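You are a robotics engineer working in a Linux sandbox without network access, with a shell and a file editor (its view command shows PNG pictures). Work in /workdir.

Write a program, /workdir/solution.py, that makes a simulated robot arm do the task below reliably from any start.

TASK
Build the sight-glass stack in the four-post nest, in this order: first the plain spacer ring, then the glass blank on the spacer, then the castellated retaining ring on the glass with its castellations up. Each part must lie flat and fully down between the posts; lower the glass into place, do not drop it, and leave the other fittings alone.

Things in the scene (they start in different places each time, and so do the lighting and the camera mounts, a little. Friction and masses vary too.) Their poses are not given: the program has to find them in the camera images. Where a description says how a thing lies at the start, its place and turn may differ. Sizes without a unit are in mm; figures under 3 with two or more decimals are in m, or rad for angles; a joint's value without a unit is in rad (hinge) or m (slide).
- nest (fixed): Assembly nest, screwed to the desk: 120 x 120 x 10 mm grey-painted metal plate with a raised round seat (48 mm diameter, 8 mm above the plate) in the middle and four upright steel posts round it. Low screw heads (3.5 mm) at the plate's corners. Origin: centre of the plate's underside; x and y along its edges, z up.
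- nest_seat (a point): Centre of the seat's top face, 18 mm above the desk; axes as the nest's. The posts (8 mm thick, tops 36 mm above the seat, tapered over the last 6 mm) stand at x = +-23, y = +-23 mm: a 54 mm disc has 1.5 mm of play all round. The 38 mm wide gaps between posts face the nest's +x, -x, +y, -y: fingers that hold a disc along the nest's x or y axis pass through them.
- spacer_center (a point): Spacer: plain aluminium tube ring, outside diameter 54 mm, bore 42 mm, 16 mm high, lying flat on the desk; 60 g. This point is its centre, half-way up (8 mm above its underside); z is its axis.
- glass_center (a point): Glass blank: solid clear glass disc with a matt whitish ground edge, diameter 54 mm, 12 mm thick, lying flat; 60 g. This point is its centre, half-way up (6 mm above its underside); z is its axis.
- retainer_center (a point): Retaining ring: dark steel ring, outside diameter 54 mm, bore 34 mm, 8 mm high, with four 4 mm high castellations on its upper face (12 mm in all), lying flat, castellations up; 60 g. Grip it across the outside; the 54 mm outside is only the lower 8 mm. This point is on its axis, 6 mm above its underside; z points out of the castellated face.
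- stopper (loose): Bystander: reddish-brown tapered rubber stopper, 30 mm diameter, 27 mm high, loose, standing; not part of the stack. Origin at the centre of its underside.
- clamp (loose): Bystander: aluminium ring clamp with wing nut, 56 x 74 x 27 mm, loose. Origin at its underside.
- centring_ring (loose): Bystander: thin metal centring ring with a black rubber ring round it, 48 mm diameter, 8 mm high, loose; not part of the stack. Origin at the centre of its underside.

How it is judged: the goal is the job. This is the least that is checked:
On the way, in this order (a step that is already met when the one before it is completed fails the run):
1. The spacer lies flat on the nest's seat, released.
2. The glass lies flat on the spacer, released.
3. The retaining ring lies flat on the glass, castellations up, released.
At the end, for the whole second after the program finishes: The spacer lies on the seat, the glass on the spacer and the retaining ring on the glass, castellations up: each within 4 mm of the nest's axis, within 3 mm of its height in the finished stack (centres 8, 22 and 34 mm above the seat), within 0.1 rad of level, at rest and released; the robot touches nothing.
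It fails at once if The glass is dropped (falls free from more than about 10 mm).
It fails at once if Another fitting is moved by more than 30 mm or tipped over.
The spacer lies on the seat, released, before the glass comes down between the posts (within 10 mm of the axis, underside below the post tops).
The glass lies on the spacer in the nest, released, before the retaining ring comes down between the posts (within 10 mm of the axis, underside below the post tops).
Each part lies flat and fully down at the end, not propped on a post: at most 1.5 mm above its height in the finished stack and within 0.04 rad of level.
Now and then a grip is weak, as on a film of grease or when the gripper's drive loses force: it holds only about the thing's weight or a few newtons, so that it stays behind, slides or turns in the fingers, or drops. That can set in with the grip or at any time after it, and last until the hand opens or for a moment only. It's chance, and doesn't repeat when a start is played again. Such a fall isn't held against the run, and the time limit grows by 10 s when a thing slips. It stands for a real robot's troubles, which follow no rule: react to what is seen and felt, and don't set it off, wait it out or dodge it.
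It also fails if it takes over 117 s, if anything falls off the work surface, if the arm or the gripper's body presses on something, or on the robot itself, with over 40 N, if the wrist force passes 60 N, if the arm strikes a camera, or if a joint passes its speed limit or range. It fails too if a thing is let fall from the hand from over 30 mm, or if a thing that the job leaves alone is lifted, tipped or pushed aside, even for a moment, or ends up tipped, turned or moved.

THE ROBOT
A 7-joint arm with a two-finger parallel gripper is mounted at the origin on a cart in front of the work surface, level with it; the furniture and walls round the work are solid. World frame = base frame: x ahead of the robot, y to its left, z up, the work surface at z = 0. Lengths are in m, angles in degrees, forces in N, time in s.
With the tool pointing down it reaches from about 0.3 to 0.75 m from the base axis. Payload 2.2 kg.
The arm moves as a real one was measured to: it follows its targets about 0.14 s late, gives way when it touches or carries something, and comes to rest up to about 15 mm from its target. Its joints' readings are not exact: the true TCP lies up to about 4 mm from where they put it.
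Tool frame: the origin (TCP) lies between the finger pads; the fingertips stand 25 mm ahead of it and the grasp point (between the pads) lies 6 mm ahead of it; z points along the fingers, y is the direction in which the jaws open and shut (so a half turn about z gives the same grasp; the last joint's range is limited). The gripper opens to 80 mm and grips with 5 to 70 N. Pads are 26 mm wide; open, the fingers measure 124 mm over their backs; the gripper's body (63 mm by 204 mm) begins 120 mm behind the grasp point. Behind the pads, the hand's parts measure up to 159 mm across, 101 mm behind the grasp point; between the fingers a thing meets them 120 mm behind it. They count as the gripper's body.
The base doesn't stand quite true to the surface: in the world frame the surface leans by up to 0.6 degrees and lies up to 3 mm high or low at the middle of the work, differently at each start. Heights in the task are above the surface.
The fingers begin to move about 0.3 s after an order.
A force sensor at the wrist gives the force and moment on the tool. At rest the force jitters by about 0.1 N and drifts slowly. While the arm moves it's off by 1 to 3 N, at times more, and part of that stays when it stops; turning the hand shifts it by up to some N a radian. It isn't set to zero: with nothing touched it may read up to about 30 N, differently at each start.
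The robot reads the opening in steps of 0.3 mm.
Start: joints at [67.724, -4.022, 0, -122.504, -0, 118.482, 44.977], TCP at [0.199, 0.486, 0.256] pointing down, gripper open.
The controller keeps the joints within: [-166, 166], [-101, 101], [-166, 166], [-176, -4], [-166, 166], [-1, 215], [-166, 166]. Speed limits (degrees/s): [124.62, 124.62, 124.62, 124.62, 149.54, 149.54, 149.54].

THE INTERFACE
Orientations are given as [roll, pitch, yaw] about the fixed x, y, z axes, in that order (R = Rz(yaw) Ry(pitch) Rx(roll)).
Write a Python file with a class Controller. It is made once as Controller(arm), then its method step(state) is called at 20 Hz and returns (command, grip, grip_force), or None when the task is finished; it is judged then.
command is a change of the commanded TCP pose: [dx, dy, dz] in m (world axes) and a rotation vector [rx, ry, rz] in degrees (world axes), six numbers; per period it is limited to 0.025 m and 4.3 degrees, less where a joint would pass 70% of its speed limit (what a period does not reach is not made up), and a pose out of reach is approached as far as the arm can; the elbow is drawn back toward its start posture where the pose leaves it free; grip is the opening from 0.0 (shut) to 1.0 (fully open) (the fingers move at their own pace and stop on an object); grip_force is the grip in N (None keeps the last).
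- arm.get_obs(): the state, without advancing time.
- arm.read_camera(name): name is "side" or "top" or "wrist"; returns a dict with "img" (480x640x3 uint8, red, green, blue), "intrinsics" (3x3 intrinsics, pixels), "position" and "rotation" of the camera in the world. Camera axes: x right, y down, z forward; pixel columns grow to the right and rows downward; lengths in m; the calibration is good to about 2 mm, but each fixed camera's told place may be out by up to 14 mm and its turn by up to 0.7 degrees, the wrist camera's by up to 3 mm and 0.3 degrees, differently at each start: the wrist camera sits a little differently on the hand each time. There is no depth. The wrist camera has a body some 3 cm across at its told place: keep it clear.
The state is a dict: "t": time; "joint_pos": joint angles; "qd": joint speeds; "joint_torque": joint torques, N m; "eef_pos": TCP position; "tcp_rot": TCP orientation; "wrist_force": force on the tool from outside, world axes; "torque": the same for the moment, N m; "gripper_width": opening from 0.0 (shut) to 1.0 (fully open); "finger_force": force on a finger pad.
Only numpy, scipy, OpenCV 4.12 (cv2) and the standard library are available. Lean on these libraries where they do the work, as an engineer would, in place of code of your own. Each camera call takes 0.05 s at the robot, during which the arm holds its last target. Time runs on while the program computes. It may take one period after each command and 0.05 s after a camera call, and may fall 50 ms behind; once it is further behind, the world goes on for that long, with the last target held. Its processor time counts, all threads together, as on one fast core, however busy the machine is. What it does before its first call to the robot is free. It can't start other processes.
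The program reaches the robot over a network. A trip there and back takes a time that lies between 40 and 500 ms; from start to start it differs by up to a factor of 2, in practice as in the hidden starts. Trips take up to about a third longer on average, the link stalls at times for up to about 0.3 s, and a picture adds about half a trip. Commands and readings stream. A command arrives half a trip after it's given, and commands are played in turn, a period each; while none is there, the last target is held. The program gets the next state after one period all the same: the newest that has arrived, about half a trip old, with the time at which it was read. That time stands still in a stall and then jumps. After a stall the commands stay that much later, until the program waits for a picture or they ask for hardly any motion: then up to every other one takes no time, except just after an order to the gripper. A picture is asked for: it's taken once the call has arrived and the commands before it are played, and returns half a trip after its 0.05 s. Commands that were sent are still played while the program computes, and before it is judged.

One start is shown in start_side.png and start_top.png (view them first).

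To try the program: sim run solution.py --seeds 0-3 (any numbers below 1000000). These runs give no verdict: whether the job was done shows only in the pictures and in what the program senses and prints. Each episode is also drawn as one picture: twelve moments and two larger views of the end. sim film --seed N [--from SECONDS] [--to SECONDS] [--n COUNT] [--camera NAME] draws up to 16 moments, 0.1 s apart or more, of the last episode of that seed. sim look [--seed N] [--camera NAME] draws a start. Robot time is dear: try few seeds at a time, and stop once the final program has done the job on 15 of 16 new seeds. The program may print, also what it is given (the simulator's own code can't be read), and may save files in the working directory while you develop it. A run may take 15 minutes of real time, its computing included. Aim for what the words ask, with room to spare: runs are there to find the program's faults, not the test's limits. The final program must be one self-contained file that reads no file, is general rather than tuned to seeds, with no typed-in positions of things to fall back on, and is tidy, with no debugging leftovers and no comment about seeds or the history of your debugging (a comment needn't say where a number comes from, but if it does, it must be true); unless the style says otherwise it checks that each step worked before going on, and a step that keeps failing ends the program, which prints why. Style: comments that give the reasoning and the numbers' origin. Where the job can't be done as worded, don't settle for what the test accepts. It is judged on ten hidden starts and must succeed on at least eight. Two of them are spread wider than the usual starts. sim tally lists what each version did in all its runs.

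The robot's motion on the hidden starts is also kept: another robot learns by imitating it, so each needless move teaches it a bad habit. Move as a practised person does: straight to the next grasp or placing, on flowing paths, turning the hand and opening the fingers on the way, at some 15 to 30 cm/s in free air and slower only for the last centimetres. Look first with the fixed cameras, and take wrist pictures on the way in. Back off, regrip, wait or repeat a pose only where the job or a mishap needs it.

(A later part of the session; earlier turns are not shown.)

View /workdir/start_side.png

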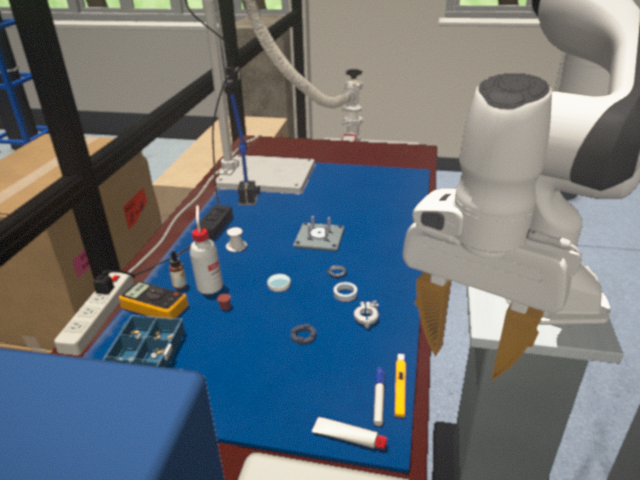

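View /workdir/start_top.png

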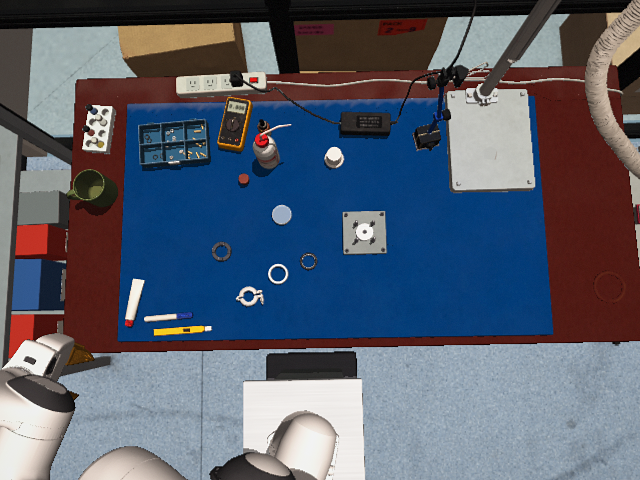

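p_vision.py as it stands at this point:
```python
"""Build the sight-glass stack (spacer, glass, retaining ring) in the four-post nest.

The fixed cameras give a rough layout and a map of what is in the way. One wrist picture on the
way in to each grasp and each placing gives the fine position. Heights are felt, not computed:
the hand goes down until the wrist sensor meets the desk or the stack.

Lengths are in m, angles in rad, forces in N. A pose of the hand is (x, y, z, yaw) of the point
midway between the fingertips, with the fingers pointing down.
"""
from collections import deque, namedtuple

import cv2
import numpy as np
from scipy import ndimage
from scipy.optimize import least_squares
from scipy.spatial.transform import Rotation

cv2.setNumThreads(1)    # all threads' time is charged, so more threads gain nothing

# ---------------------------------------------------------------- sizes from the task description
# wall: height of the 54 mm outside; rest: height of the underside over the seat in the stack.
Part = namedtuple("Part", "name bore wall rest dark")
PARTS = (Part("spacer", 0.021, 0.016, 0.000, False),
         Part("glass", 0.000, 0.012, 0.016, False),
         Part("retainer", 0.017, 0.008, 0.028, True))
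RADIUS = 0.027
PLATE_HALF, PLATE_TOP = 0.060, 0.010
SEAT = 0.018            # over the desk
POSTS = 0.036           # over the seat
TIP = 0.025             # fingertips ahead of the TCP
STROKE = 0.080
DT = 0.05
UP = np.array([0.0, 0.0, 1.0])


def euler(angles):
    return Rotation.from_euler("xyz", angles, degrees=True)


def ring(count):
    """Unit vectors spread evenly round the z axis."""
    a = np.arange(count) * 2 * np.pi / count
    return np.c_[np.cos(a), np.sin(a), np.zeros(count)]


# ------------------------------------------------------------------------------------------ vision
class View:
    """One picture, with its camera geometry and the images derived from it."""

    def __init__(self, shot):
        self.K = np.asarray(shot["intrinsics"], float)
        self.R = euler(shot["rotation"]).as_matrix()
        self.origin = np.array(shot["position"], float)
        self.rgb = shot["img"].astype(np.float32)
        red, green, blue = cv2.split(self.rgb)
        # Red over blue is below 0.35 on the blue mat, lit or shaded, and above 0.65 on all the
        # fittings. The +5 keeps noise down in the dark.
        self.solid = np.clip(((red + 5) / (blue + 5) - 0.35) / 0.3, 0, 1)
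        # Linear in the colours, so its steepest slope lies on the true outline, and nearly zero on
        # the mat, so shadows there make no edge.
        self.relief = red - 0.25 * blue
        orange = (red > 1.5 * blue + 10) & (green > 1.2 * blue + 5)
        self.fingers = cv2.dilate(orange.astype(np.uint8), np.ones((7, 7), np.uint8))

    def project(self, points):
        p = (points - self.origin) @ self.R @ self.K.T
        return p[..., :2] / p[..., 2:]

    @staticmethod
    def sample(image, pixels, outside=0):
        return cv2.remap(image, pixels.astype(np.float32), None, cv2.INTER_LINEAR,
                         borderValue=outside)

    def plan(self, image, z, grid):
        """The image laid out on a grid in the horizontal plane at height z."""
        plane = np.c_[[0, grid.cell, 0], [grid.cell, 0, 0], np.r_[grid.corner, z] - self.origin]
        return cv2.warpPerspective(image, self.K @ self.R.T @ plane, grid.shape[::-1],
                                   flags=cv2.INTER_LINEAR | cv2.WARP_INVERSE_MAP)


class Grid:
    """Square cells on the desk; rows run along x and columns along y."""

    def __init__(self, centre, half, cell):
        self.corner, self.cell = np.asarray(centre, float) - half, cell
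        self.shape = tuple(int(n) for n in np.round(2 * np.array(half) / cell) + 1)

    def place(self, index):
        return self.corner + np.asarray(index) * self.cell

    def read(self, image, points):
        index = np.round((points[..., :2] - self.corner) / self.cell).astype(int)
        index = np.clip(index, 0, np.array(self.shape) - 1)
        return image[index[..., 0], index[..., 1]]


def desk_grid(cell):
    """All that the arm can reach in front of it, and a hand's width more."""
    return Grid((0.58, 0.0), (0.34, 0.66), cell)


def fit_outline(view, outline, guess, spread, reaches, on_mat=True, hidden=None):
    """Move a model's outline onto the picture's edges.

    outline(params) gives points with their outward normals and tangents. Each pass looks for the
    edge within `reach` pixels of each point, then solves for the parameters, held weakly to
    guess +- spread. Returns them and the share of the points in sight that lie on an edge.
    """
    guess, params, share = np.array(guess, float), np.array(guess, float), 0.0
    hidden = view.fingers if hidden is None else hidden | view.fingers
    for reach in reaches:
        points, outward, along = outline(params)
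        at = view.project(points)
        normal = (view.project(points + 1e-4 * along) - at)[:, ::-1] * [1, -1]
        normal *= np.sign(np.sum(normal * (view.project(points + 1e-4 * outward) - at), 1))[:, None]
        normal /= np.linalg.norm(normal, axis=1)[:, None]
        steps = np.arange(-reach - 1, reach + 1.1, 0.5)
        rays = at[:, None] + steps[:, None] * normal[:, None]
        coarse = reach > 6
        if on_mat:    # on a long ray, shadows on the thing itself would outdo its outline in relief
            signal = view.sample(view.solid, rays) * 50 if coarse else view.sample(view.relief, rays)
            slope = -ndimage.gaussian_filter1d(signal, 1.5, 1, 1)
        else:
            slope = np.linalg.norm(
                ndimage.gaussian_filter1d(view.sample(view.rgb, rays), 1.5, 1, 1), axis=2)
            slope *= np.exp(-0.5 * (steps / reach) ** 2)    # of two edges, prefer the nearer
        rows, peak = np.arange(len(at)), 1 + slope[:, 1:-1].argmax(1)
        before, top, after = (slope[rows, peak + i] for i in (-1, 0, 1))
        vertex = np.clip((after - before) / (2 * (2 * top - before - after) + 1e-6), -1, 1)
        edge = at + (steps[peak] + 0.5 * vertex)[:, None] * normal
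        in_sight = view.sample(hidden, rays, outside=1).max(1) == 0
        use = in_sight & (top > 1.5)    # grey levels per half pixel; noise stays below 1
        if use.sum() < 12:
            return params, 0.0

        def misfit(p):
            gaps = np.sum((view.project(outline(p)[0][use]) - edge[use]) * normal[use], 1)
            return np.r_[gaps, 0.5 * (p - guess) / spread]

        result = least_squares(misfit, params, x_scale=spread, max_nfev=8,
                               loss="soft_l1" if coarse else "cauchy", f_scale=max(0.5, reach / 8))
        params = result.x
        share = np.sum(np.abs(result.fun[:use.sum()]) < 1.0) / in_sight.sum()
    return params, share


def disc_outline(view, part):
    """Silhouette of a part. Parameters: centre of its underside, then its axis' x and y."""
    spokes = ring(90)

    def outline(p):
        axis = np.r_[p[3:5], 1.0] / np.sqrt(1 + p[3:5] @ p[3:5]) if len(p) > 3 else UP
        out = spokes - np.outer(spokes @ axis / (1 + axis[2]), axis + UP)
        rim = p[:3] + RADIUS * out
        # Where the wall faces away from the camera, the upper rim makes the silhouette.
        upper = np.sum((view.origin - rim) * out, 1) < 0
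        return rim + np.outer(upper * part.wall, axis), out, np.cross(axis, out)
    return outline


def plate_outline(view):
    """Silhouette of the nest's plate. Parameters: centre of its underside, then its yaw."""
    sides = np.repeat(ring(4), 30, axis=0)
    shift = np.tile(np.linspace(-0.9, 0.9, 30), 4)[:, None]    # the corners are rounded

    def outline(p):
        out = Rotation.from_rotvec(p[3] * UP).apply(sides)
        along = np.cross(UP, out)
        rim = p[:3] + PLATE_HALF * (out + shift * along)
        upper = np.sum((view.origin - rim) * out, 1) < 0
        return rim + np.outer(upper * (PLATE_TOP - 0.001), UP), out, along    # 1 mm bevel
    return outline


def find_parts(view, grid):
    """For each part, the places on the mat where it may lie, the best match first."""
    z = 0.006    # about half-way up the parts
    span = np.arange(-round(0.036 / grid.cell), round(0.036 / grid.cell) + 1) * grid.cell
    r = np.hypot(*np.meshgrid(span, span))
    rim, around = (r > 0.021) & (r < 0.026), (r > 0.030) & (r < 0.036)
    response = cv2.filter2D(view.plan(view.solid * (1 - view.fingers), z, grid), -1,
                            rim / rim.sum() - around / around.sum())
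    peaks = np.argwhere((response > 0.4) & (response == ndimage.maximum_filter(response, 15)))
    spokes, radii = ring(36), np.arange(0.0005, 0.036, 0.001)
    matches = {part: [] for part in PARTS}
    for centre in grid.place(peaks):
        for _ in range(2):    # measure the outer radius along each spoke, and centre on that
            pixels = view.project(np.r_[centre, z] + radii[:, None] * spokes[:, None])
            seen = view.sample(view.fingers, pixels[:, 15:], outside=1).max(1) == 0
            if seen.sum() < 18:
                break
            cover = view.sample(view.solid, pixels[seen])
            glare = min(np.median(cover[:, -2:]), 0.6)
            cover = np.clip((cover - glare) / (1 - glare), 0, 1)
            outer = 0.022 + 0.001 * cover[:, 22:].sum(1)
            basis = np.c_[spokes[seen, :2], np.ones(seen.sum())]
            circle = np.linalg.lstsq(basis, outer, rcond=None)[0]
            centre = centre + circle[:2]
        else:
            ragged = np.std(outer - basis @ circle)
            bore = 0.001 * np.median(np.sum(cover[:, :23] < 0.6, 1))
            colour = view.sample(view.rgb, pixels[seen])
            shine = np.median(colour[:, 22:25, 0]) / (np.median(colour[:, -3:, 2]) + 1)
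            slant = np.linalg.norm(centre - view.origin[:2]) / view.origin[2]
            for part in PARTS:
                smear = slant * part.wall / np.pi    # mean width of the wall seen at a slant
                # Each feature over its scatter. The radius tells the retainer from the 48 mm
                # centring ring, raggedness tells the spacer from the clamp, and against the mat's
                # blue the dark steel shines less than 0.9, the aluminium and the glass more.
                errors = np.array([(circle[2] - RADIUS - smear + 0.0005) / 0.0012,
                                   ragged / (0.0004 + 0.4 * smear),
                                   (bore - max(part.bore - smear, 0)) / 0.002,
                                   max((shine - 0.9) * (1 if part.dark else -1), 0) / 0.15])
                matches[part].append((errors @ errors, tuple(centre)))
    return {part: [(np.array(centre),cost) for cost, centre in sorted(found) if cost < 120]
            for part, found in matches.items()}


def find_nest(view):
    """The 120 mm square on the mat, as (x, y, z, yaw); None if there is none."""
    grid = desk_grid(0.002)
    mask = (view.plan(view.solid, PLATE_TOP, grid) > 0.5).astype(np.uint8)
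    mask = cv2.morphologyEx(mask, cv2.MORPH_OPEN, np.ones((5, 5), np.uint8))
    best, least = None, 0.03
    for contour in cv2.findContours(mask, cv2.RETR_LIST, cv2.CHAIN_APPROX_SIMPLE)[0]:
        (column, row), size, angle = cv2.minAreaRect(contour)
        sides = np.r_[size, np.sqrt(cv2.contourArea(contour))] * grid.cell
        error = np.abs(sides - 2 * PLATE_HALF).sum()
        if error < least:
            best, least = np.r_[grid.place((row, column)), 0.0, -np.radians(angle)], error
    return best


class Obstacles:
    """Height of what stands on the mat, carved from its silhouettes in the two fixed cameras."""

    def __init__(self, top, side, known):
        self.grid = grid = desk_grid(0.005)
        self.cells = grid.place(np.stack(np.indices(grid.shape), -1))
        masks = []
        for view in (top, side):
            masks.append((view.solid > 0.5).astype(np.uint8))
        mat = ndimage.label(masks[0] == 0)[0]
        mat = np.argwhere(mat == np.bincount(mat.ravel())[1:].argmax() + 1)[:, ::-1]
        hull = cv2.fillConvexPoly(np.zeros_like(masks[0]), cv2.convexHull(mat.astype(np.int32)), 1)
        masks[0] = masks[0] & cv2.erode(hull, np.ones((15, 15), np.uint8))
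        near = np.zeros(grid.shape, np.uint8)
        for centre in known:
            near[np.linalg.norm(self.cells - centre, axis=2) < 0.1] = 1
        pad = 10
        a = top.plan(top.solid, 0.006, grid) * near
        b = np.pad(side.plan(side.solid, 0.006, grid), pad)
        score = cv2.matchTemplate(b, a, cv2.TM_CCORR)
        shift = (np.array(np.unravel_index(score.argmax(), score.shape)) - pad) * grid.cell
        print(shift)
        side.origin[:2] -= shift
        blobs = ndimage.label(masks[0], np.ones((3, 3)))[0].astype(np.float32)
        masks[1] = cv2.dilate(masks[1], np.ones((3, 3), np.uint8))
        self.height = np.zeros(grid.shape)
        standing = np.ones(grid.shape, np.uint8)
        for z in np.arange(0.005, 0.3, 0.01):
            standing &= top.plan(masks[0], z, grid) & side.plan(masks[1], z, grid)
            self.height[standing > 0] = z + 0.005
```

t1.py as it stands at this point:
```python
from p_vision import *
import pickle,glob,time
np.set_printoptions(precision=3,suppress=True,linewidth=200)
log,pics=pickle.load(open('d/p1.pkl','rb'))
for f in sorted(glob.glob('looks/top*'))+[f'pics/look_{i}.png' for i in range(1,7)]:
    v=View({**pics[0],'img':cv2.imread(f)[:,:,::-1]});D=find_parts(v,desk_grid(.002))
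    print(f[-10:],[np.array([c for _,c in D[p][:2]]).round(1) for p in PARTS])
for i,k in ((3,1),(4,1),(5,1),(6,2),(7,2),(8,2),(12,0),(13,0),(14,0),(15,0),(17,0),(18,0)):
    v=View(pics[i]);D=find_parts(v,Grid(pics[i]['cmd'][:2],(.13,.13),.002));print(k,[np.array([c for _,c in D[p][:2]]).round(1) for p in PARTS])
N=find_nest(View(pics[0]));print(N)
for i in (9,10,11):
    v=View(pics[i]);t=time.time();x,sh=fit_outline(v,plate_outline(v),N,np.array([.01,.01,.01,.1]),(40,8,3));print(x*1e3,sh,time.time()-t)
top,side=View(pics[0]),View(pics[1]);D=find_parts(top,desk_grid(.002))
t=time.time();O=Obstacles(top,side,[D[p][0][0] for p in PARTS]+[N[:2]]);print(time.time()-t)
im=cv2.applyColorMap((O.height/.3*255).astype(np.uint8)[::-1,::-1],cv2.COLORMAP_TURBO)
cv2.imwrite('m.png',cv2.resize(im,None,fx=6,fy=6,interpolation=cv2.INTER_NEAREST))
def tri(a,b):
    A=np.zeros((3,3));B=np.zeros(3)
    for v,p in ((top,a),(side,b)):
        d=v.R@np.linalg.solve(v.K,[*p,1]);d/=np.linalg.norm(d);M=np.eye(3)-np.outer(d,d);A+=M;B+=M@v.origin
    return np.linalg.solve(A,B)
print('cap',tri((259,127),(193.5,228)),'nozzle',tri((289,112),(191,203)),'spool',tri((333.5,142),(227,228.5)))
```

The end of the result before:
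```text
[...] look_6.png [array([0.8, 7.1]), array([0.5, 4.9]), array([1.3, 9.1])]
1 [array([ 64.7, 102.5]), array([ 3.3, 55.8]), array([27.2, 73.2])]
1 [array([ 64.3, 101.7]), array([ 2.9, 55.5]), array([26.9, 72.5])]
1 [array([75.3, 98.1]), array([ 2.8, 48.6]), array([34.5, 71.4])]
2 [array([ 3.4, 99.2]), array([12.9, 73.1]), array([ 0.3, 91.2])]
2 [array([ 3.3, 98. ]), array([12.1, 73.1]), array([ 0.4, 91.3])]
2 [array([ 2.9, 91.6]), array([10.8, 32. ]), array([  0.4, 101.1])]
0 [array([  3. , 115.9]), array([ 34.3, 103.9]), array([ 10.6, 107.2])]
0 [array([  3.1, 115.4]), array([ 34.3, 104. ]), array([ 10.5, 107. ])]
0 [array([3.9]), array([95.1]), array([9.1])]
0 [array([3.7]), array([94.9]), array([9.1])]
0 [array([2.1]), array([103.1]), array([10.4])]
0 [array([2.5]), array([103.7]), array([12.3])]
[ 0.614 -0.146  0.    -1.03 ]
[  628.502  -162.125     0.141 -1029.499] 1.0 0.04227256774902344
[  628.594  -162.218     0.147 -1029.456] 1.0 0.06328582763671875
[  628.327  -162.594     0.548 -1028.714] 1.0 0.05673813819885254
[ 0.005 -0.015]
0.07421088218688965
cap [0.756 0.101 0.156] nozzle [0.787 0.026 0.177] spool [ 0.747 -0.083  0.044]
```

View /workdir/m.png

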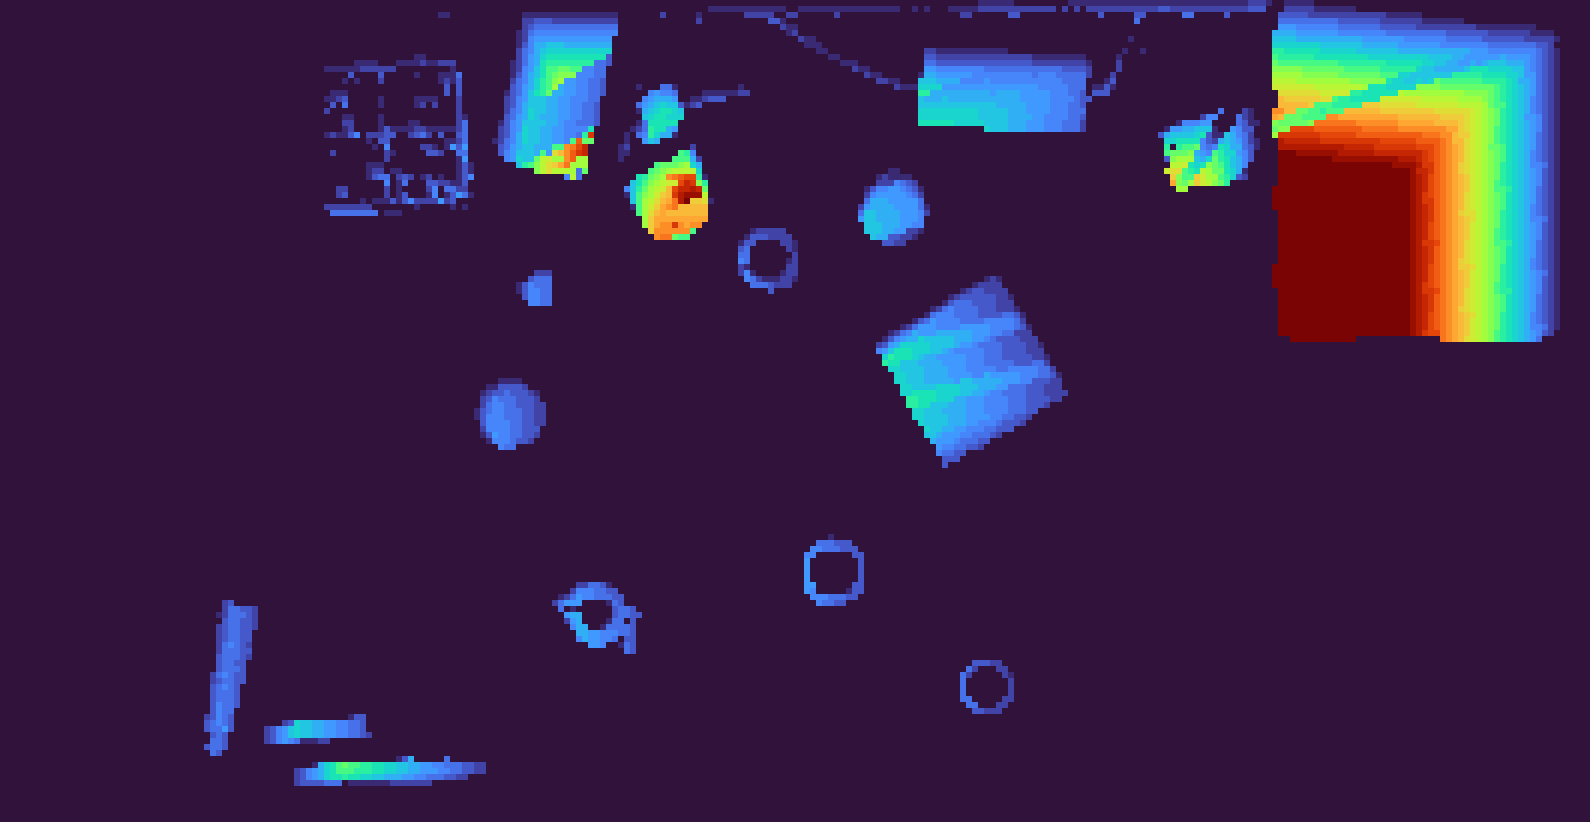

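```bash
cd /workdir; python3 - <<'E'
s=open('p_vision.py').read()
a=s.index('        self.height = np.zeros(grid.shape)')
s=s[:a]+'''        levels = np.arange(0.005, 0.22, 0.01)
        filled = np.array([top.plan(masks[0], z, grid) & side.plan(masks[1], z, grid) for z in levels]) > 0
        standing = np.logical_and.accumulate(filled)
        high = filled & (levels > 0.14)[:, None, None]
        lumps = ndimage.label(high, np.ones((3, 3, 3)))[0]
        standing |= np.isin(lumps, np.unique(lumps[high & standing]))
        self.height = (standing * (levels[:, None, None] + 0.005)).max(0)
'''
open('p_vision.py','w').write(s)
s=s.replace("            for part in PARTS:\n                smear","            DBG.append((centre,circle[2]*1e3,ragged*1e3,bore*1e3,shine,slant))\n            for part in PARTS:\n                smear")+"\nDBG=[]\n"
open('dbg_vision.py','w').write(s)
E
python3 t1.py | tail -3; cat > t2.py <<'E'
from dbg_vision import *
import pickle,glob,time
np.set_printoptions(precision=2,suppress=True,linewidth=200)
log,pics=pickle.load(open('d/p1.pkl','rb'))
A={}
for f in sorted(glob.glob('looks/top*'))+[f'pics/look_{i}.png' for i in range(1,7)]:
    DBG.clear();v=View({**pics[0],'img':cv2.imread(f)[:,:,::-1]});D=find_parts(v,desk_grid(.002))
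    for p in PARTS:
        for k in (0,1):
            A.setdefault((p.name,k),[]).append([d[1:] for d in DBG if np.allclose(d[0],D[p][k][0])][0])
for k,a in A.items(): print(k,np.percentile(a,[0,50,100],axis=0).T.tolist().__repr__() and np.percentile(a,[0,50,100],axis=0).T.ravel())
for i in (3,5,6,8,9,12,14,17,18):
    DBG.clear();v=View(pics[i]);D=find_parts(v,Grid(pics[i]['cmd'][:2],(.2,.2),.002));print(i,[np.array(d[1:]) for d in DBG if d[1]<31])
E
python3 t2.py
```

View /workdir/m.png

```text
[ 0.005 -0.015]
0.1532573699951172
cap [0.756 0.101 0.156] nozzle [0.787 0.026 0.177] spool [ 0.747 -0.083  0.044]
('spacer', 0) [27.47 28.1  29.07  0.35  0.54  0.79 18.   19.   20.    1.56  1.75  1.93  0.04  0.18  0.32]
('spacer', 1) [26.11 26.6  27.25  0.36  0.48  0.66 16.   17.   17.    0.52  0.64  0.78  0.03  0.19  0.37]
('glass', 0) [27.34 27.88 28.63  0.45  0.53  0.72  0.    0.    0.    0.93  1.17  1.49  0.04  0.19  0.36]
('glass', 1) [28.44 28.85 29.5   1.4   1.62  1.85  0.    0.    0.    1.51  1.73  2.25  0.25  0.27  0.28]
('retainer', 0) [26.11 26.6  27.25  0.36  0.48  0.66 16.   17.   17.    0.52  0.64  0.78  0.03  0.19  0.37]
('retainer', 1) [23.11 23.4  23.79  0.31  0.4   0.56 16.   17.   17.5   0.18  0.23  0.3   0.    0.04  0.12]
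3 [array([30.89,  2.82, 11.  ,  1.1 ,  0.74]), array([29.27,  0.48,  0.  ,  1.04,  0.2 ])]
5 [array([29.43,  0.49,  0.  ,  1.04,  0.27])]
6 [array([22.81,  1.07,  2.5 ,  0.15,  0.59]), array([27.51,  0.11, 17.  ,  0.77,  0.15])]
8 [array([22.24,  1.2 ,  2.  ,  0.13,  0.73]), array([27.63,  0.16, 17.  ,  0.77,  0.23]), array([30.5 ,  3.94,  0.  ,  1.24,  0.54])]
9 [array([28.68,  0.75, 13.  ,  1.22,  0.79]), array([28.39,  0.73, 16.  ,  0.77,  0.56])]
12 [array([29.47,  0.58, 20.  ,  1.13,  0.21])]
14 [array([29.13,  3.94,  3.  ,  1.09,  0.73]), array([29.73,  0.71, 19.  ,  1.07,  0.22])]
17 [array([29.74,  0.64, 20.  ,  1.11,  0.34])]
18 [array([30.19,  0.78, 20.  ,  1.13,  0.41])]
```

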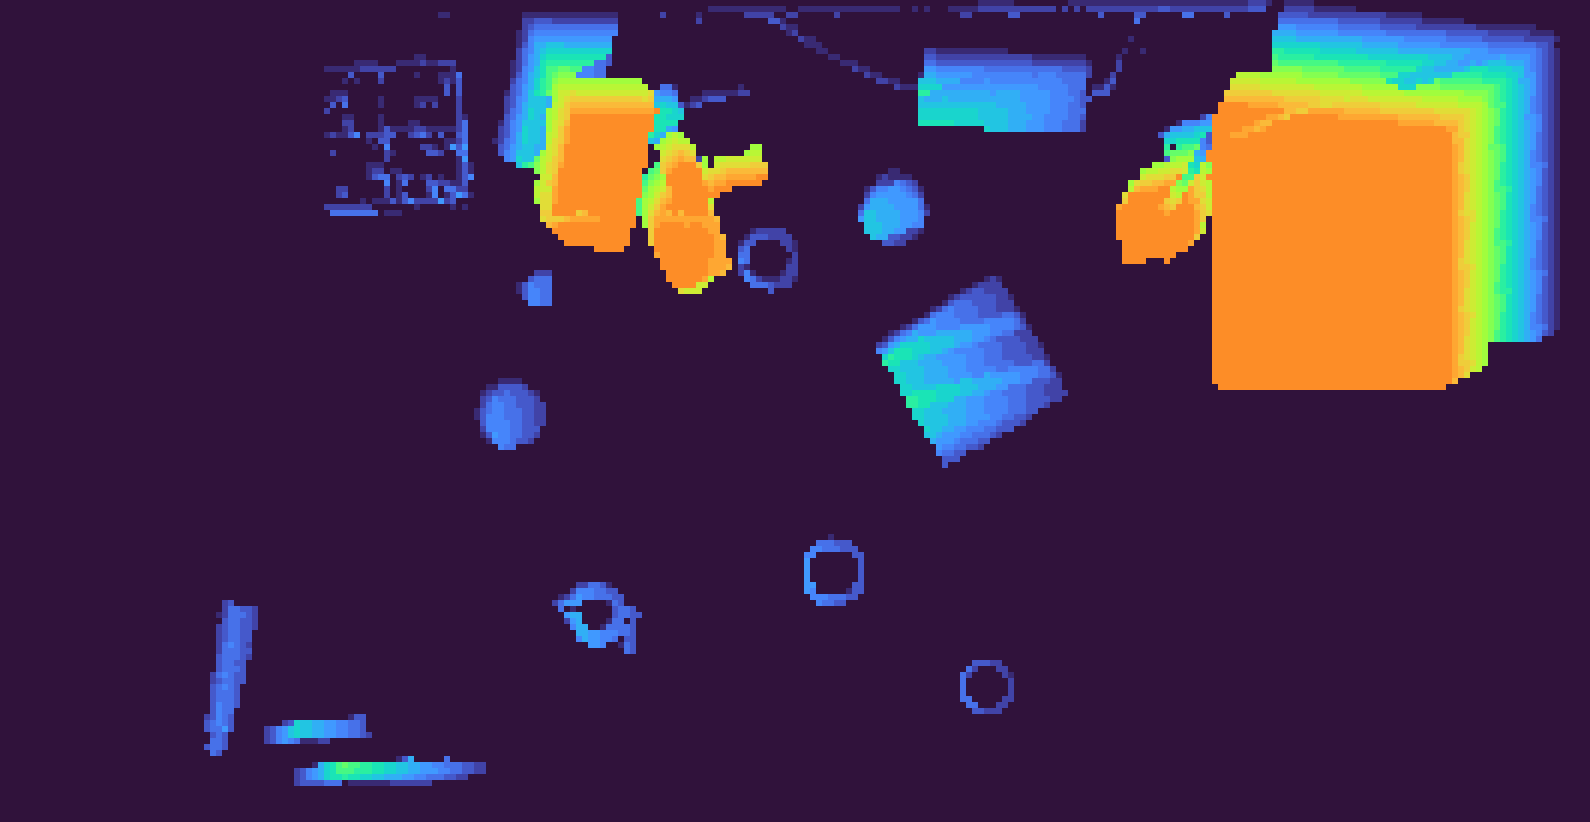

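```bash
cd /workdir; python3 - <<'E'
s=open('p_vision.py').read()
s=s[:s.index('\n\nclass Obstacles')]
s=s.replace('''# wall: height of the 54 mm outside; rest: height of the underside over the seat in the stack.
Part = namedtuple("Part", "name bore wall rest dark")
PARTS = (Part("spacer", 0.021, 0.016, 0.000, False),
         Part("glass", 0.000, 0.012, 0.016, False),
         Part("retainer", 0.017, 0.008, 0.028, True))''','''# bore: its radius; wall: height of the 54 mm outside; rest: height of the underside over the seat
# in the stack; shine: the part's red over the mat's blue, a range read from sample pictures.
Part = namedtuple("Part", "name bore wall rest shine")
PARTS = (Part("spacer", 0.021, 0.016, 0.000, (1.05, 9.0)),
         Part("glass", 0.000, 0.012, 0.016, (0.75, 9.0)),
         Part("retainer", 0.017, 0.008, 0.028, (0.45, 0.85)))''')
a=s.index("                # Each feature over");b=s.index("                matches[part].append")
s=s[:a]+'''                # Each feature over its scatter. The radius tells the retainer from the 48 mm
                # centring ring; raggedness tells the spacer from the clamp.
                errors = np.array([(circle[2] - RADIUS - smear) / 0.0012,
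                                   ragged / (0.0003 + 0.3 * smear),
                                   (bore - max(part.bore - smear, 0)) / 0.002,
                                   (shine - np.clip(shine, *part.shine)) / 0.12])
'''+s[b:]
s=s.replace("[(np.array(centre),cost) for cost, centre in sorted(found) if cost < 120]","[np.array(centre) for cost, centre in sorted(found) if cost < 10]")
open('p_vision.py','w').write(s)
E
cat > p_map.py <<'E'


# --------------------------------------------------------------------------------------- obstacles
def hand_points():
    """The hand's underside as points (x, y, height over the fingertips), jaws at OPENING."""
    def slab(xs, ys, height):
        return [(x, y, height) for x in np.linspace(*xs) for y in np.linspace(*ys)]

    points = []
    for height in np.arange(0, 0.12, 0.02):    # the fingers thicken to 40 mm at their roots
        back = OPENING / 2 + 0.010 + 0.3 * height
        points += slab((-0.013, 0.013, 3), (OPENING / 2, back, 4), height)
        points += slab((-0.013, 0.013, 3), (-back, -OPENING / 2, 4), height)
    points += slab((-0.032, 0.032, 7), (-0.102, 0.102, 21), 0.135)    # body
    points += slab((0.040, 0.085, 5), (-0.030, 0.020, 6), 0.165)      # camera and its mount
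    return np.vstack([points, RADIUS * ring(16), [0, 0, 0]])          # and a held part


class Obstacles:
    """An upper bound on the height of everything on the mat, from the two fixed cameras.

    It is kept in the top camera's coordinates; `offset` leads from those to the arm's.
    """

    def __init__(self, top, side, nest, parts):
        self.grid = grid = desk_grid(0.005)
        self.cells = grid.place(np.stack(np.indices(grid.shape), -1))
        self.hand, self.offset = hand_points(), np.zeros(2)

        # The cameras' told poses disagree by up to some 4 cm: line them up on the low things.
        low = self.within(nest[:2], 0.09) | np.any([self.within(p, 0.04) for p in parts], axis=0)
        match = cv2.matchTemplate(np.pad(side.plan(side.solid, 0.006, grid), 10),
                                  top.plan(top.solid, 0.006, grid) * low, cv2.TM_CCORR)
        side.origin[:2] -= (np.array(np.unravel_index(match.argmax(), match.shape)) - 10) * grid.cell

        # Silhouettes: what isn't blue. Off the mat they say nothing, so the top one ends there.
        from_top = (top.solid > 0.5).astype(np.uint8)
        mat = max(cv2.findContours(1 - from_top, cv2.RETR_EXTERNAL, cv2.CHAIN_APPROX_SIMPLE)[0],
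                  key=cv2.contourArea)
        inside = cv2.fillConvexPoly(np.zeros_like(from_top), cv2.convexHull(mat), 1)
        from_top &= cv2.erode(inside, np.ones((15, 15), np.uint8))
        from_side = cv2.dilate((side.solid > 0.5).astype(np.uint8), np.ones((3, 3), np.uint8))
        thin = cv2.morphologyEx(from_top, cv2.MORPH_TOPHAT, np.ones((5, 5), np.uint8))

        # A cell is filled if it lies in both silhouettes and stands on the desk, or if it belongs
        # to something thin that sticks out from a tall thing at the height of the hand's body,
        # such as a bottle's spout.
        levels = np.arange(0.005, 0.2, 0.01)
        both = np.array([top.plan(from_top, z, grid) & side.plan(from_side, z, grid) for z in levels])
        standing = np.logical_and.accumulate(both > 0)
        spouts = both & np.array([top.plan(thin, z, grid) * (z > 0.14) for z in levels])
        lumps = ndimage.label(spouts, np.ones((3, 3, 3)))[0]
        filled = standing | np.isin(lumps, np.unique(lumps[(spouts > 0) & standing]))
        self.height = (filled * (levels + 0.005)[:, None, None]).max(0).astype(np.float32)

        local = (self.cells - nest[:2]) @ Rotation.from_rotvec(nest[3] * UP).as_matrix()[:2, :2]
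        self.height[np.abs(local).max(2) < PLATE_HALF + 0.008] = PLATE_TOP + 0.004
        self.height[self.within(nest[:2], 0.04)] = SEAT + POSTS

    def within(self, centre, radius):
        return np.linalg.norm(self.cells - centre, axis=2) < radius

    def remove(self, centre):
        self.height[self.within(centre - self.offset, RADIUS + 0.008)] = 0

    def floor(self, poses, margin, without=None):
        """For each pose, the least fingertip height that clears all within `margin` of the hand."""
        height = self.height
        if without is not None:
            height = np.where(self.within(poses[0, :2] - self.offset, without), 0, height)
        size = 2 * round(margin / self.grid.cell) + 1
        height = cv2.dilate(height, cv2.getStructuringElement(cv2.MORPH_ELLIPSE, (size, size)))
        c, s = np.cos(poses[:, 3:]), np.sin(poses[:, 3:])
        x, y, over = self.hand.T
        points = np.stack([c * x + s * y, s * x - c * y], -1) + poses[:, None, :2] - self.offset
        return (self.grid.read(height, points) - over).max(1)

    def crowding(self, centre, z, yaws, without):
        """Cost of each yaw at a place, in radians of turning that are worth avoiding it."""
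        poses = np.c_[np.tile(np.r_[centre, z], (len(yaws), 1)), yaws]
        cost = np.zeros(len(yaws))
        for margin, price in ((0.0, 8), (0.005, 4), (0.01, 2), (0.015, 1), (0.02, 0.5), (0.03, 0.2)):
            cost += price * (self.floor(poses, margin, without) > z + 0.002)
        # The last joint stands at 45 deg + bearing - yaw and must stay within 166 deg.
        last = np.radians(45) + np.arctan2(centre[1], centre[0]) - yaws
        return cost + 100 * (np.abs(last) > np.radians(150))


# ------------------------------------------------------------------------------------------ motion
def ease(duration, ramp=0.55):
    """Progress from 0 to 1, one value per period: steady speed between two smooth ramps."""
    count = max(int(np.ceil(duration / DT)), 1)
    t = (np.arange(count) + 0.5) * DT
    speed = np.sin(np.pi / 2 * np.minimum(np.minimum(t, t[::-1]) / min(ramp, duration / 2), 1)) ** 2
    return np.cumsum(speed) / speed.sum()


def duration_of(distance, speed=0.28, ramp=0.55):
    """Time for a move with ease(); a short one never reaches the speed."""
    return max(abs(distance) / speed + ramp, 0) if abs(distance) > speed * ramp \
        else max(2 * np.sqrt(abs(distance) * ramp / speed), 0.2)


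def padded(values, before, total):
    """A sequence that starts `before` periods late and then keeps its last value."""
    return np.r_[np.zeros(before), values, np.full(total, values[-1])][:total]


def arc(start, goal, floor_of, cruise):
    """Poses from start to goal: rise, travel and descent overlap as far as the floor allows."""
    distance = np.linalg.norm(goal[:2] - start[:2])
    across = ease(max(duration_of(distance), duration_of(goal[3] - start[3], speed=1.3)))
    floor = floor_of(start + np.outer(across, goal - start))
    cruise = max(cruise, start[2], goal[2], floor.max())
    swept = distance + 0.05 * abs(goal[3] - start[3])    # by the fingers, 5 cm off the axis

    def head_start(z, climb, needed):
        """Periods by which a climb from z must lead the travel to stay over the floor."""
        for lead in range(len(climb) + 1):
            heights = z + (cruise - z) * padded(climb, 0, lead + len(across))[lead:]
            if np.all((heights >= needed - 1e-6) | (across * swept < 0.002)):
                return lead

    rise = ease(duration_of(cruise - start[2]))
    lead = head_start(start[2], rise, floor)
    # The descent is a climb played backwards. It ends at least 0.2 s after the travel, so that the
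    # hand comes in from above, and it takes the whole way where that costs no time.
    options = [ease(duration_of(cruise - goal[2]))]
    options.append(ease(max(len(options[0]), lead + len(across) - len(rise)) * DT))
    tails = [max(head_start(goal[2], fall, floor[::-1]), 4 * (cruise > goal[2])) for fall in options]
    fall, tail = options[tails[1] <= tails[0]], min(tails)
    total = max(lead + len(across) + tail, len(rise) + len(fall) * (cruise > goal[2]))
    path = start + np.outer(padded(across, lead, total), goal - start)
    path[:, 2] = (start[2] + (cruise - start[2]) * padded(rise, 0, total)
                  + (goal[2] - cruise) * padded(fall, max(total - len(fall), 0), total))
    return path


class Servo:
    """Turns wanted poses into commands that the real arm follows to about a millimetre.

    The arm acts as a spring with dry friction in its joints, which leaves it up to 15 mm short.
    The torque that friction takes is known, so the target is set ahead by as much as it takes the
    spring to give that torque. What error is left is trimmed away during each descent.
    """

    # Franka's published link table (a, d, alpha); the fingertips' place follows from the readings.
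    LINKS = ((0, 0.333, 0), (0, 0, -90), (0, 0.316, 90), (0.0825, 0, 90), (-0.0825, 0.384, -90),
             (0, 0, 90), (0.088, 0, 90))
    FLANGE, FINGERTIPS = 0.107, 0.3123
    # Stiffness in the joints and at the flange, checked against the logged torques; friction, bias
    # (N m) and the elbow's pull per period, fitted to logged moves.
    JOINT_STIFFNESS = np.diag([40, 30, 50, 25, 35, 25, 10.0])
    FLANGE_STIFFNESS = np.diag([400, 400, 400, 15, 15, 15.0])
    FRICTION = np.array([1.17, 1.48, 0.48, 0.96, 1.0, 0.42, 0.39])
    BIAS = np.array([-0.34, -1.02, 0, 0.23, 0.14, 0, 0.02])
    PULL = 0.03 * np.array([0, 1, 1, 1, 1, 1, 0])

    def __init__(self, state, delay):
        self.home = np.radians(state["joint_pos"])
        self.joints = self.home.copy()
        self.target, self.target_turn = np.array(state["eef_pos"]), euler(state["tcp_rot"])
        self.pose = np.r_[fingertips(state), np.radians(state["tcp_rot"][2])]
        self.trimmed = self.pose.copy()
        self.sliding = np.zeros(7)    # the way each joint last went, -1 to 1
        self.trim = np.zeros(2)
        self.history = deque(maxlen=round(delay / DT) + 3)
        self.caught_up()

    def caught_up(self):
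        """All commands have been played, as they have after a picture."""
        self.history.extend([self.trimmed[:3]] * self.history.maxlen)

    def jacobians(self):
        frame, frames = np.eye(4), []
        for (a, d, alpha), angle in zip(self.LINKS, self.joints):
            ca, sa = np.cos(np.radians(alpha)), np.sin(np.radians(alpha))
            c, s = np.cos(angle), np.sin(angle)
            frame = frame @ np.array([[c, -s, 0, a], [s * ca, c * ca, -sa, -sa * d],
                                      [s * sa, c * sa, ca, ca * d], [0, 0, 0, 1]])
            frames.append(frame)
        axes, origins = np.array(frames)[:, :3, 2], np.array(frames)[:, :3, 3]
        return [np.vstack([np.cross(axes, origins[6] + ahead * axes[6] - origins).T, axes.T])
                for ahead in (self.FLANGE, self.FINGERTIPS)]

    def correct(self, state):
        """Trim the sideways error, comparing the reading with the pose wanted one delay ago.

        Only on a steady vertical descent: at rest the joints stick, and in a sideways move any
        error in the delay would pass for an error in place.
        """
        past = np.array(self.history)
        if past[0, 2] - past[4, 2] > 0.001 and np.ptp(past[:6, :2], axis=0).max() < 0.003:
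            error = past[:5, :2].mean(0) - fingertips(state)[:2]
            self.trim += 0.25 * (np.clip(error, -0.008, 0.008) - self.trim)

    def command(self, pose, moving=True):
        """The command for the next period. With moving=False the pose only changes the pressure."""
        self.pose = np.array(pose)
        trimmed = self.pose + np.r_[self.trim, 0, 0]
        change, self.trimmed = trimmed - self.trimmed, trimmed
        self.history.append(trimmed[:3])
        at_flange, at_tips = self.jacobians()
        pull = self.PULL * (self.home - self.joints)
        step = pull + np.linalg.pinv(at_tips) @ (np.r_[change[:3], 0, 0, change[3]] - at_tips @ pull)
        self.joints += step
        if moving:    # the friction term swings over within 0.3 deg of a reversal
            self.sliding = np.clip(self.sliding + np.clip(step / np.radians(0.15), -0.5, 0.5), -1, 1)
        stiffness = self.JOINT_STIFFNESS + at_flange.T @ self.FLANGE_STIFFNESS @ at_flange
        # Only 90% of the friction: too much would make the joints jump.
        ahead = at_tips @ np.linalg.solve(stiffness, self.BIAS + 0.9 * self.FRICTION * self.sliding)
        turn = Rotation.from_rotvec(ahead[3:]) * Rotation.from_euler("xyz", [np.pi, 0, pose[3]])
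        target = trimmed[:3] + ahead[:3] - turn.apply(TIP * UP)
        # Stay under the controller's limits per period, or the two would lose count of the target.
        shift, spin = target - self.target, (turn * self.target_turn.inv()).as_rotvec(degrees=True)
        shift *= min(1, 0.02 / (np.linalg.norm(shift) + 1e-9))
        spin *= min(1, 4.0 / (np.linalg.norm(spin) + 1e-9))
        self.target = self.target + shift
        self.target_turn = Rotation.from_rotvec(spin, degrees=True) * self.target_turn
        return np.r_[shift, spin]


def fingertips(state):
    return state["eef_pos"] + euler(state["tcp_rot"]).apply(TIP * UP)
E
cat > p_ctl.py <<'E'


# ----------------------------------------------------------------------------------------- the job
OPENING = 0.072
GRIP_FORCE = 35
CREEP = 0.02


class Mishap(Exception):
    pass


class Controller:
    def __init__(self, arm):
        self.arm, self.state = arm, None
        self.opening, self.force = STROKE, GRIP_FORCE
        self.holding = False
        self.desk = 0.0
        self.job = self.run()

    def step(self, state):
        self.state = state
        command = next(self.job, None)
        return None if command is None else (command, self.opening / STROKE, self.force)

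    def say(self, text):
        print(f"{self.state['t']:5.1f} s  {text}")

    @property
    def width(self):
        return self.state["gripper_width"] * STROKE

    def picture(self, name="wrist"):
        view = View(self.arm.read_camera(name))
        self.state = self.arm.get_obs()
        if name == "wrist":
            self.servo.caught_up()
            view.turn = Rotation.from_matrix(view.R) * self.mount_turn.inv()
            view.tips = view.origin - view.turn.apply(self.mount)
        return view

    def survey(self):
        began = self.state["t"]
        top, side = self.picture("top"), self.picture("side")
        shot = self.arm.read_camera("wrist")
        self.state = self.arm.get_obs()
        self.delay = np.clip((self.state["t"] - began) / 3 + 0.07, 0.2, 0.8)
        self.servo = Servo(self.state, self.delay)
        turn = euler(self.state["tcp_rot"])
        self.mount = turn.inv().apply(shot["position"] - fingertips(self.state))
        self.mount_turn = turn.inv() * euler(shot["rotation"])
        self.nest = find_nest(top)
        self.places = find_parts(top, desk_grid(0.002))
        self.map = Obstacles(top, side, self.nest, [self.places[p][0] for p in PARTS])

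    def hold_until(self, done, timeout):
        for _ in range(round(timeout / DT)):
            if done():
                return True
            yield self.servo.command(self.servo.pose)
        return False

    def travel(self, goal, margin=0.012):
        def floor(poses):
            return self.desk + np.maximum(self.map.floor(poses, margin) + 0.01, 0.012)
        goal = np.array(goal)
        goal[2] = max(goal[2], floor(goal[None])[0])
        for pose in arc(self.servo.pose, goal, floor, self.desk + 0.075):
            self.servo.trim *= 0.9
            yield self.servo.command(pose)
            if self.holding and self.width < 0.05:
                raise Mishap("lost")

    def lower(self, goal, gate, speed, slack):
        """Go down on to something expected at goal's height; returns the height at which it's met."""
        start, zero = self.servo.pose.copy(), self.state["wrist_force"][2]
        across = ease(max(duration_of(np.linalg.norm(goal[:2] - start[:2]), 0.1, 0.3), 0.4), 0.3)
        recent, z, v = deque(maxlen=4), start[2], 0.0
        for i in range(200):
            wanted = np.clip(CREEP + 3 * (z - goal[2] - slack), CREEP, speed)
            if i < len(across):
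                wanted = min(wanted, max(z - gate, 0) / ((len(across) - i) * DT))
            v = min(wanted, v + 0.3 * DT)
            z -= v * DT
            pose = start + (goal - start) * across[min(i, len(across) - 1)]
            pose[2] = z
            height, push = fingertips(self.state)[2], self.state["wrist_force"][2] - zero
            if height > gate:
                self.servo.correct(self.state)
            recent.append((self.state["t"], height))
            stalled = recent[0][1] - height < 0.006 * (recent[-1][0] - recent[0][0])
            if push > 18 or (stalled and push > (3.5 if height < goal[2] + slack else 10)):
                break
            if height < goal[2] - slack - 0.003:
                break
            yield self.servo.command(pose)
        pose[2] = height
        yield self.servo.command(pose, moving=False)
        self.say(f"contact {1e3*(height-goal[2]):.1f} push {push:.1f} err {1e3*(fingertips(self.state)-goal)[:2] if 0 else 1e3*(fingertips(self.state)[:2]-goal[:2])}")
        return height

    def choose_yaws(self, place):
        now = self.servo.pose[3]
        slots = self.nest[3] + np.pi / 2 * np.arange(-4, 5)
        yaws = np.r_[slots, np.radians(np.arange(-150, 240, 5))]
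        nest = self.nest[:2] + self.map.offset
        cost = ((self.map.crowding(place, 0.0, yaws, RADIUS + 0.008) + 0.9 * np.abs(yaws - now))[:, None]
                + np.abs(yaws[:, None] - slots)
                + self.map.crowding(nest, SEAT, slots, 0.045) + 0.3 * np.abs(slots))
        i, j = np.unravel_index(cost.argmin(), cost.shape)
        self.say(f"yaws {np.degrees(yaws[i]):.0f} {np.degrees(slots[j]):.0f} cost {cost.min():.1f}")
        return yaws[i], slots[j]

    def run(self):
        np.set_printoptions(precision=1, suppress=True)
        self.survey()
        try:
            for part in PARTS:
                first = part is PARTS[0]
                place = self.places[part][0] + self.map.offset
                yaw, slot = self.choose_yaws(place)
                self.opening = OPENING
                yield from self.travel(np.r_[place, self.desk + (0.07 if first else 0.05), yaw], 0.035 if first else 0.012)
                view = self.picture()
                seen = find_parts(view, Grid(place, (0.08, 0.08), 0.002))[part][0]
                fit, share = fit_outline(view, disc_outline(view, part), np.r_[seen, self.desk], np.full(3, 0.01), (8, 3))
                self.say(f"{part.name} seen {1e3*(fit-np.r_[place,0])} share {share:.2f} track {1e3*(view.tips-self.servo.pose[:3])}")
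                self.map.offset += fit[:2] - place
                self.map.remove(fit[:2])
                self.desk = yield from self.lower(np.r_[fit[:2], fit[2] - 0.002 if first else self.desk, yaw], fit[2] + 0.03, 0.12, 0.005 if first else 0.004)
                self.opening = 0
                yield from self.hold_until(lambda: self.width < 0.058, 2)
                view = self.picture()
                fit, share = fit_outline(view, disc_outline(view, part), np.r_[fit[:2], view.tips[2]], np.full(3, 0.01), (14, 3))
                held = view.turn.inv().apply(fit - view.tips)
                self.say(f"held {held*1e3} share {share:.2f} desk {self.desk*1e3:.1f} w {self.width*1e3:.1f} f {self.state['finger_force']:.1f}")
                self.holding = True
                def over(nest, yaw):
                    return np.r_[nest - Rotation.from_euler("xyz", [np.pi, 0, yaw]).apply(held), yaw]
                nest = np.r_[self.nest[:2] + self.map.offset, self.desk]
                yield from self.travel(np.r_[over(nest, slot)[:2], self.desk + SEAT + POSTS + 0.025, slot])
                view = self.picture()
                centre = view.tips + view.turn.apply(held)
                hidden = np.zeros_like(view.fingers)
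                cv2.fillConvexPoly(hidden, view.project(disc_outline(view, part)(centre)[0]).astype(np.int32), 1)
                hidden = cv2.dilate(hidden, np.ones((9, 9), np.uint8))
                fit, share = fit_outline(view, plate_outline(view), np.r_[nest, slot], np.array([.01, .01, .01, .1]), (30, 8, 3), hidden=hidden)
                self.say(f"nest {1e3*fit[:3]} d {1e3*(fit[:3]-nest)} yaw {np.degrees(fit[3]-slot):.1f} share {share:.2f} track {1e3*(view.tips-self.servo.pose[:3])}")
                goal = over(fit[:3] + (SEAT + part.rest) * UP, fit[3])
                yield from self.lower(goal, goal[2] - part.rest + POSTS, 0.05, 0.003)
                self.holding, self.opening = False, OPENING
                yield from self.hold_until(lambda: self.width > 0.056, 2)
                view = self.picture()
            for pose in arc(self.servo.pose, self.servo.pose + [0, 0, 0.06, 0], lambda p: 0 * p[:, 0], 0):
                yield self.servo.command(pose)
            self.picture()
        except Mishap as mishap:
            self.say(str(mishap))
            yield from self.hold_until(lambda: False, 1)
            self.picture()
E
cat > devtail.py <<'E'


import pickle as _pk, os as _os, traceback as _tb
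class _Arm:
    def __init__(s,arm,c): s.a=arm; s.c=c
    def get_obs(s): return s.a.get_obs()
    def read_camera(s,n):
        d=s.a.read_camera(n); s.c._pics.append({**d,'cam':n,'st':s.a.get_obs(),'i':len(s.c._log)}); return d
_Base=Controller
class Controller(_Base):
    def __init__(s,arm):
        s._log=[];s._pics=[];super().__init__(_Arm(arm,s))
    def step(s,st):
        try: r=super().step(st)
        except Exception: print(_tb.format_exc()); r=None
        if r is None:
            f='/workdir/d/r_%d_%d.pkl'%(s._pics[0]['position'][0]*1e5,__import__('time').time()%1e6)
            _pk.dump((s._log,s._pics),open(f,'wb')); print('saved',f)
        else: s._log.append((st,s.servo.pose.copy(),s.servo.trim.copy(),r))
        return r
E
cat > mk.sh <<'E'
cat p_vision.py p_map.py p_ctl.py > solution.py; cat solution.py devtail.py > dev.py
E
sh mk.sh; cat > t3.py <<'E'
from solution import *
import pickle,time
np.set_printoptions(precision=3,suppress=True,linewidth=200)
log,pics=pickle.load(open('d/p1.pkl','rb'))
top,side=View(pics[0]),View(pics[1]);D=find_parts(top,desk_grid(.002));N=find_nest(top);print(D.values())
t=time.time();O=Obstacles(top,side,N,[D[p][0] for p in PARTS]);print(time.time()-t)
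im=cv2.applyColorMap((O.height/.3*255).astype(np.uint8)[::-1,::-1],cv2.COLORMAP_TURBO)
cv2.imwrite('m.png',cv2.resize(im,None,fx=5,fy=5,interpolation=cv2.INTER_NEAREST))
y=np.arange(-130,220,10);t=time.time();print(dict(zip(y.tolist(),O.crowding(D[PARTS[2]][0],0,np.radians(y),.035).round(1).tolist())),time.time()-t)
fl=lambda p:np.maximum(O.floor(p,.012)+.01,.012)
for a,b in (([.2,.486,.231,1.18],[.44,-.03,.07,.5]),([.614,-.146,.018,.5],[.575,.236,.05,.5]),([.575,.236,0,.5],[.614,-.146,.079,.5])):
    print(arc(np.array(a),np.array(b),fl,.075)[::3].T)
E
python3 t3.py
```

View /workdir/m.png

```text
dict_values([[array([ 0.446, -0.032]), array([0.707, 0.022])], [array([0.577, 0.237]), array([ 0.748, -0.082])], [array([0.707, 0.022])]])
0.1328439712524414
{-130: 100.2, -120: 100.2, -110: 100.2, -100: 0.2, -90: 0.7, -80: 3.7, -70: 15.7, -60: 15.7, -50: 15.7, -40: 15.7, -30: 15.7, -20: 15.7, -10: 15.7, 0: 15.7, 10: 15.7, 20: 7.7, 30: 15.7, 40: 15.7, 50: 15.7, 60: 15.7, 70: 15.7, 80: 15.7, 90: 15.7, 100: 3.7, 110: 15.7, 120: 15.7, 130: 15.7, 140: 15.7, 150: 15.7, 160: 15.7, 170: 15.7, 180: 15.7, 190: 15.7, 200: 101.7, 210: 100.7} 0.02199244499206543
Traceback (most recent call last):
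  File "/workdir/t3.py", line 12, in <module>
    print(arc(np.array(a),np.array(b),fl,.075)[::3].T)
          ~~~^^^^^^^^^^^^^^^^^^^^^^^^^^^^^^^^^
  File "/workdir/solution.py", line 362, in arc
    fall, tail = options[tails[1] <= tails[0]], min(tails)
                 ~~~~~~~^^^^^^^^^^^^^^^^^^^^^^
TypeError: list indices must be integers or slices, not numpy.bool
```

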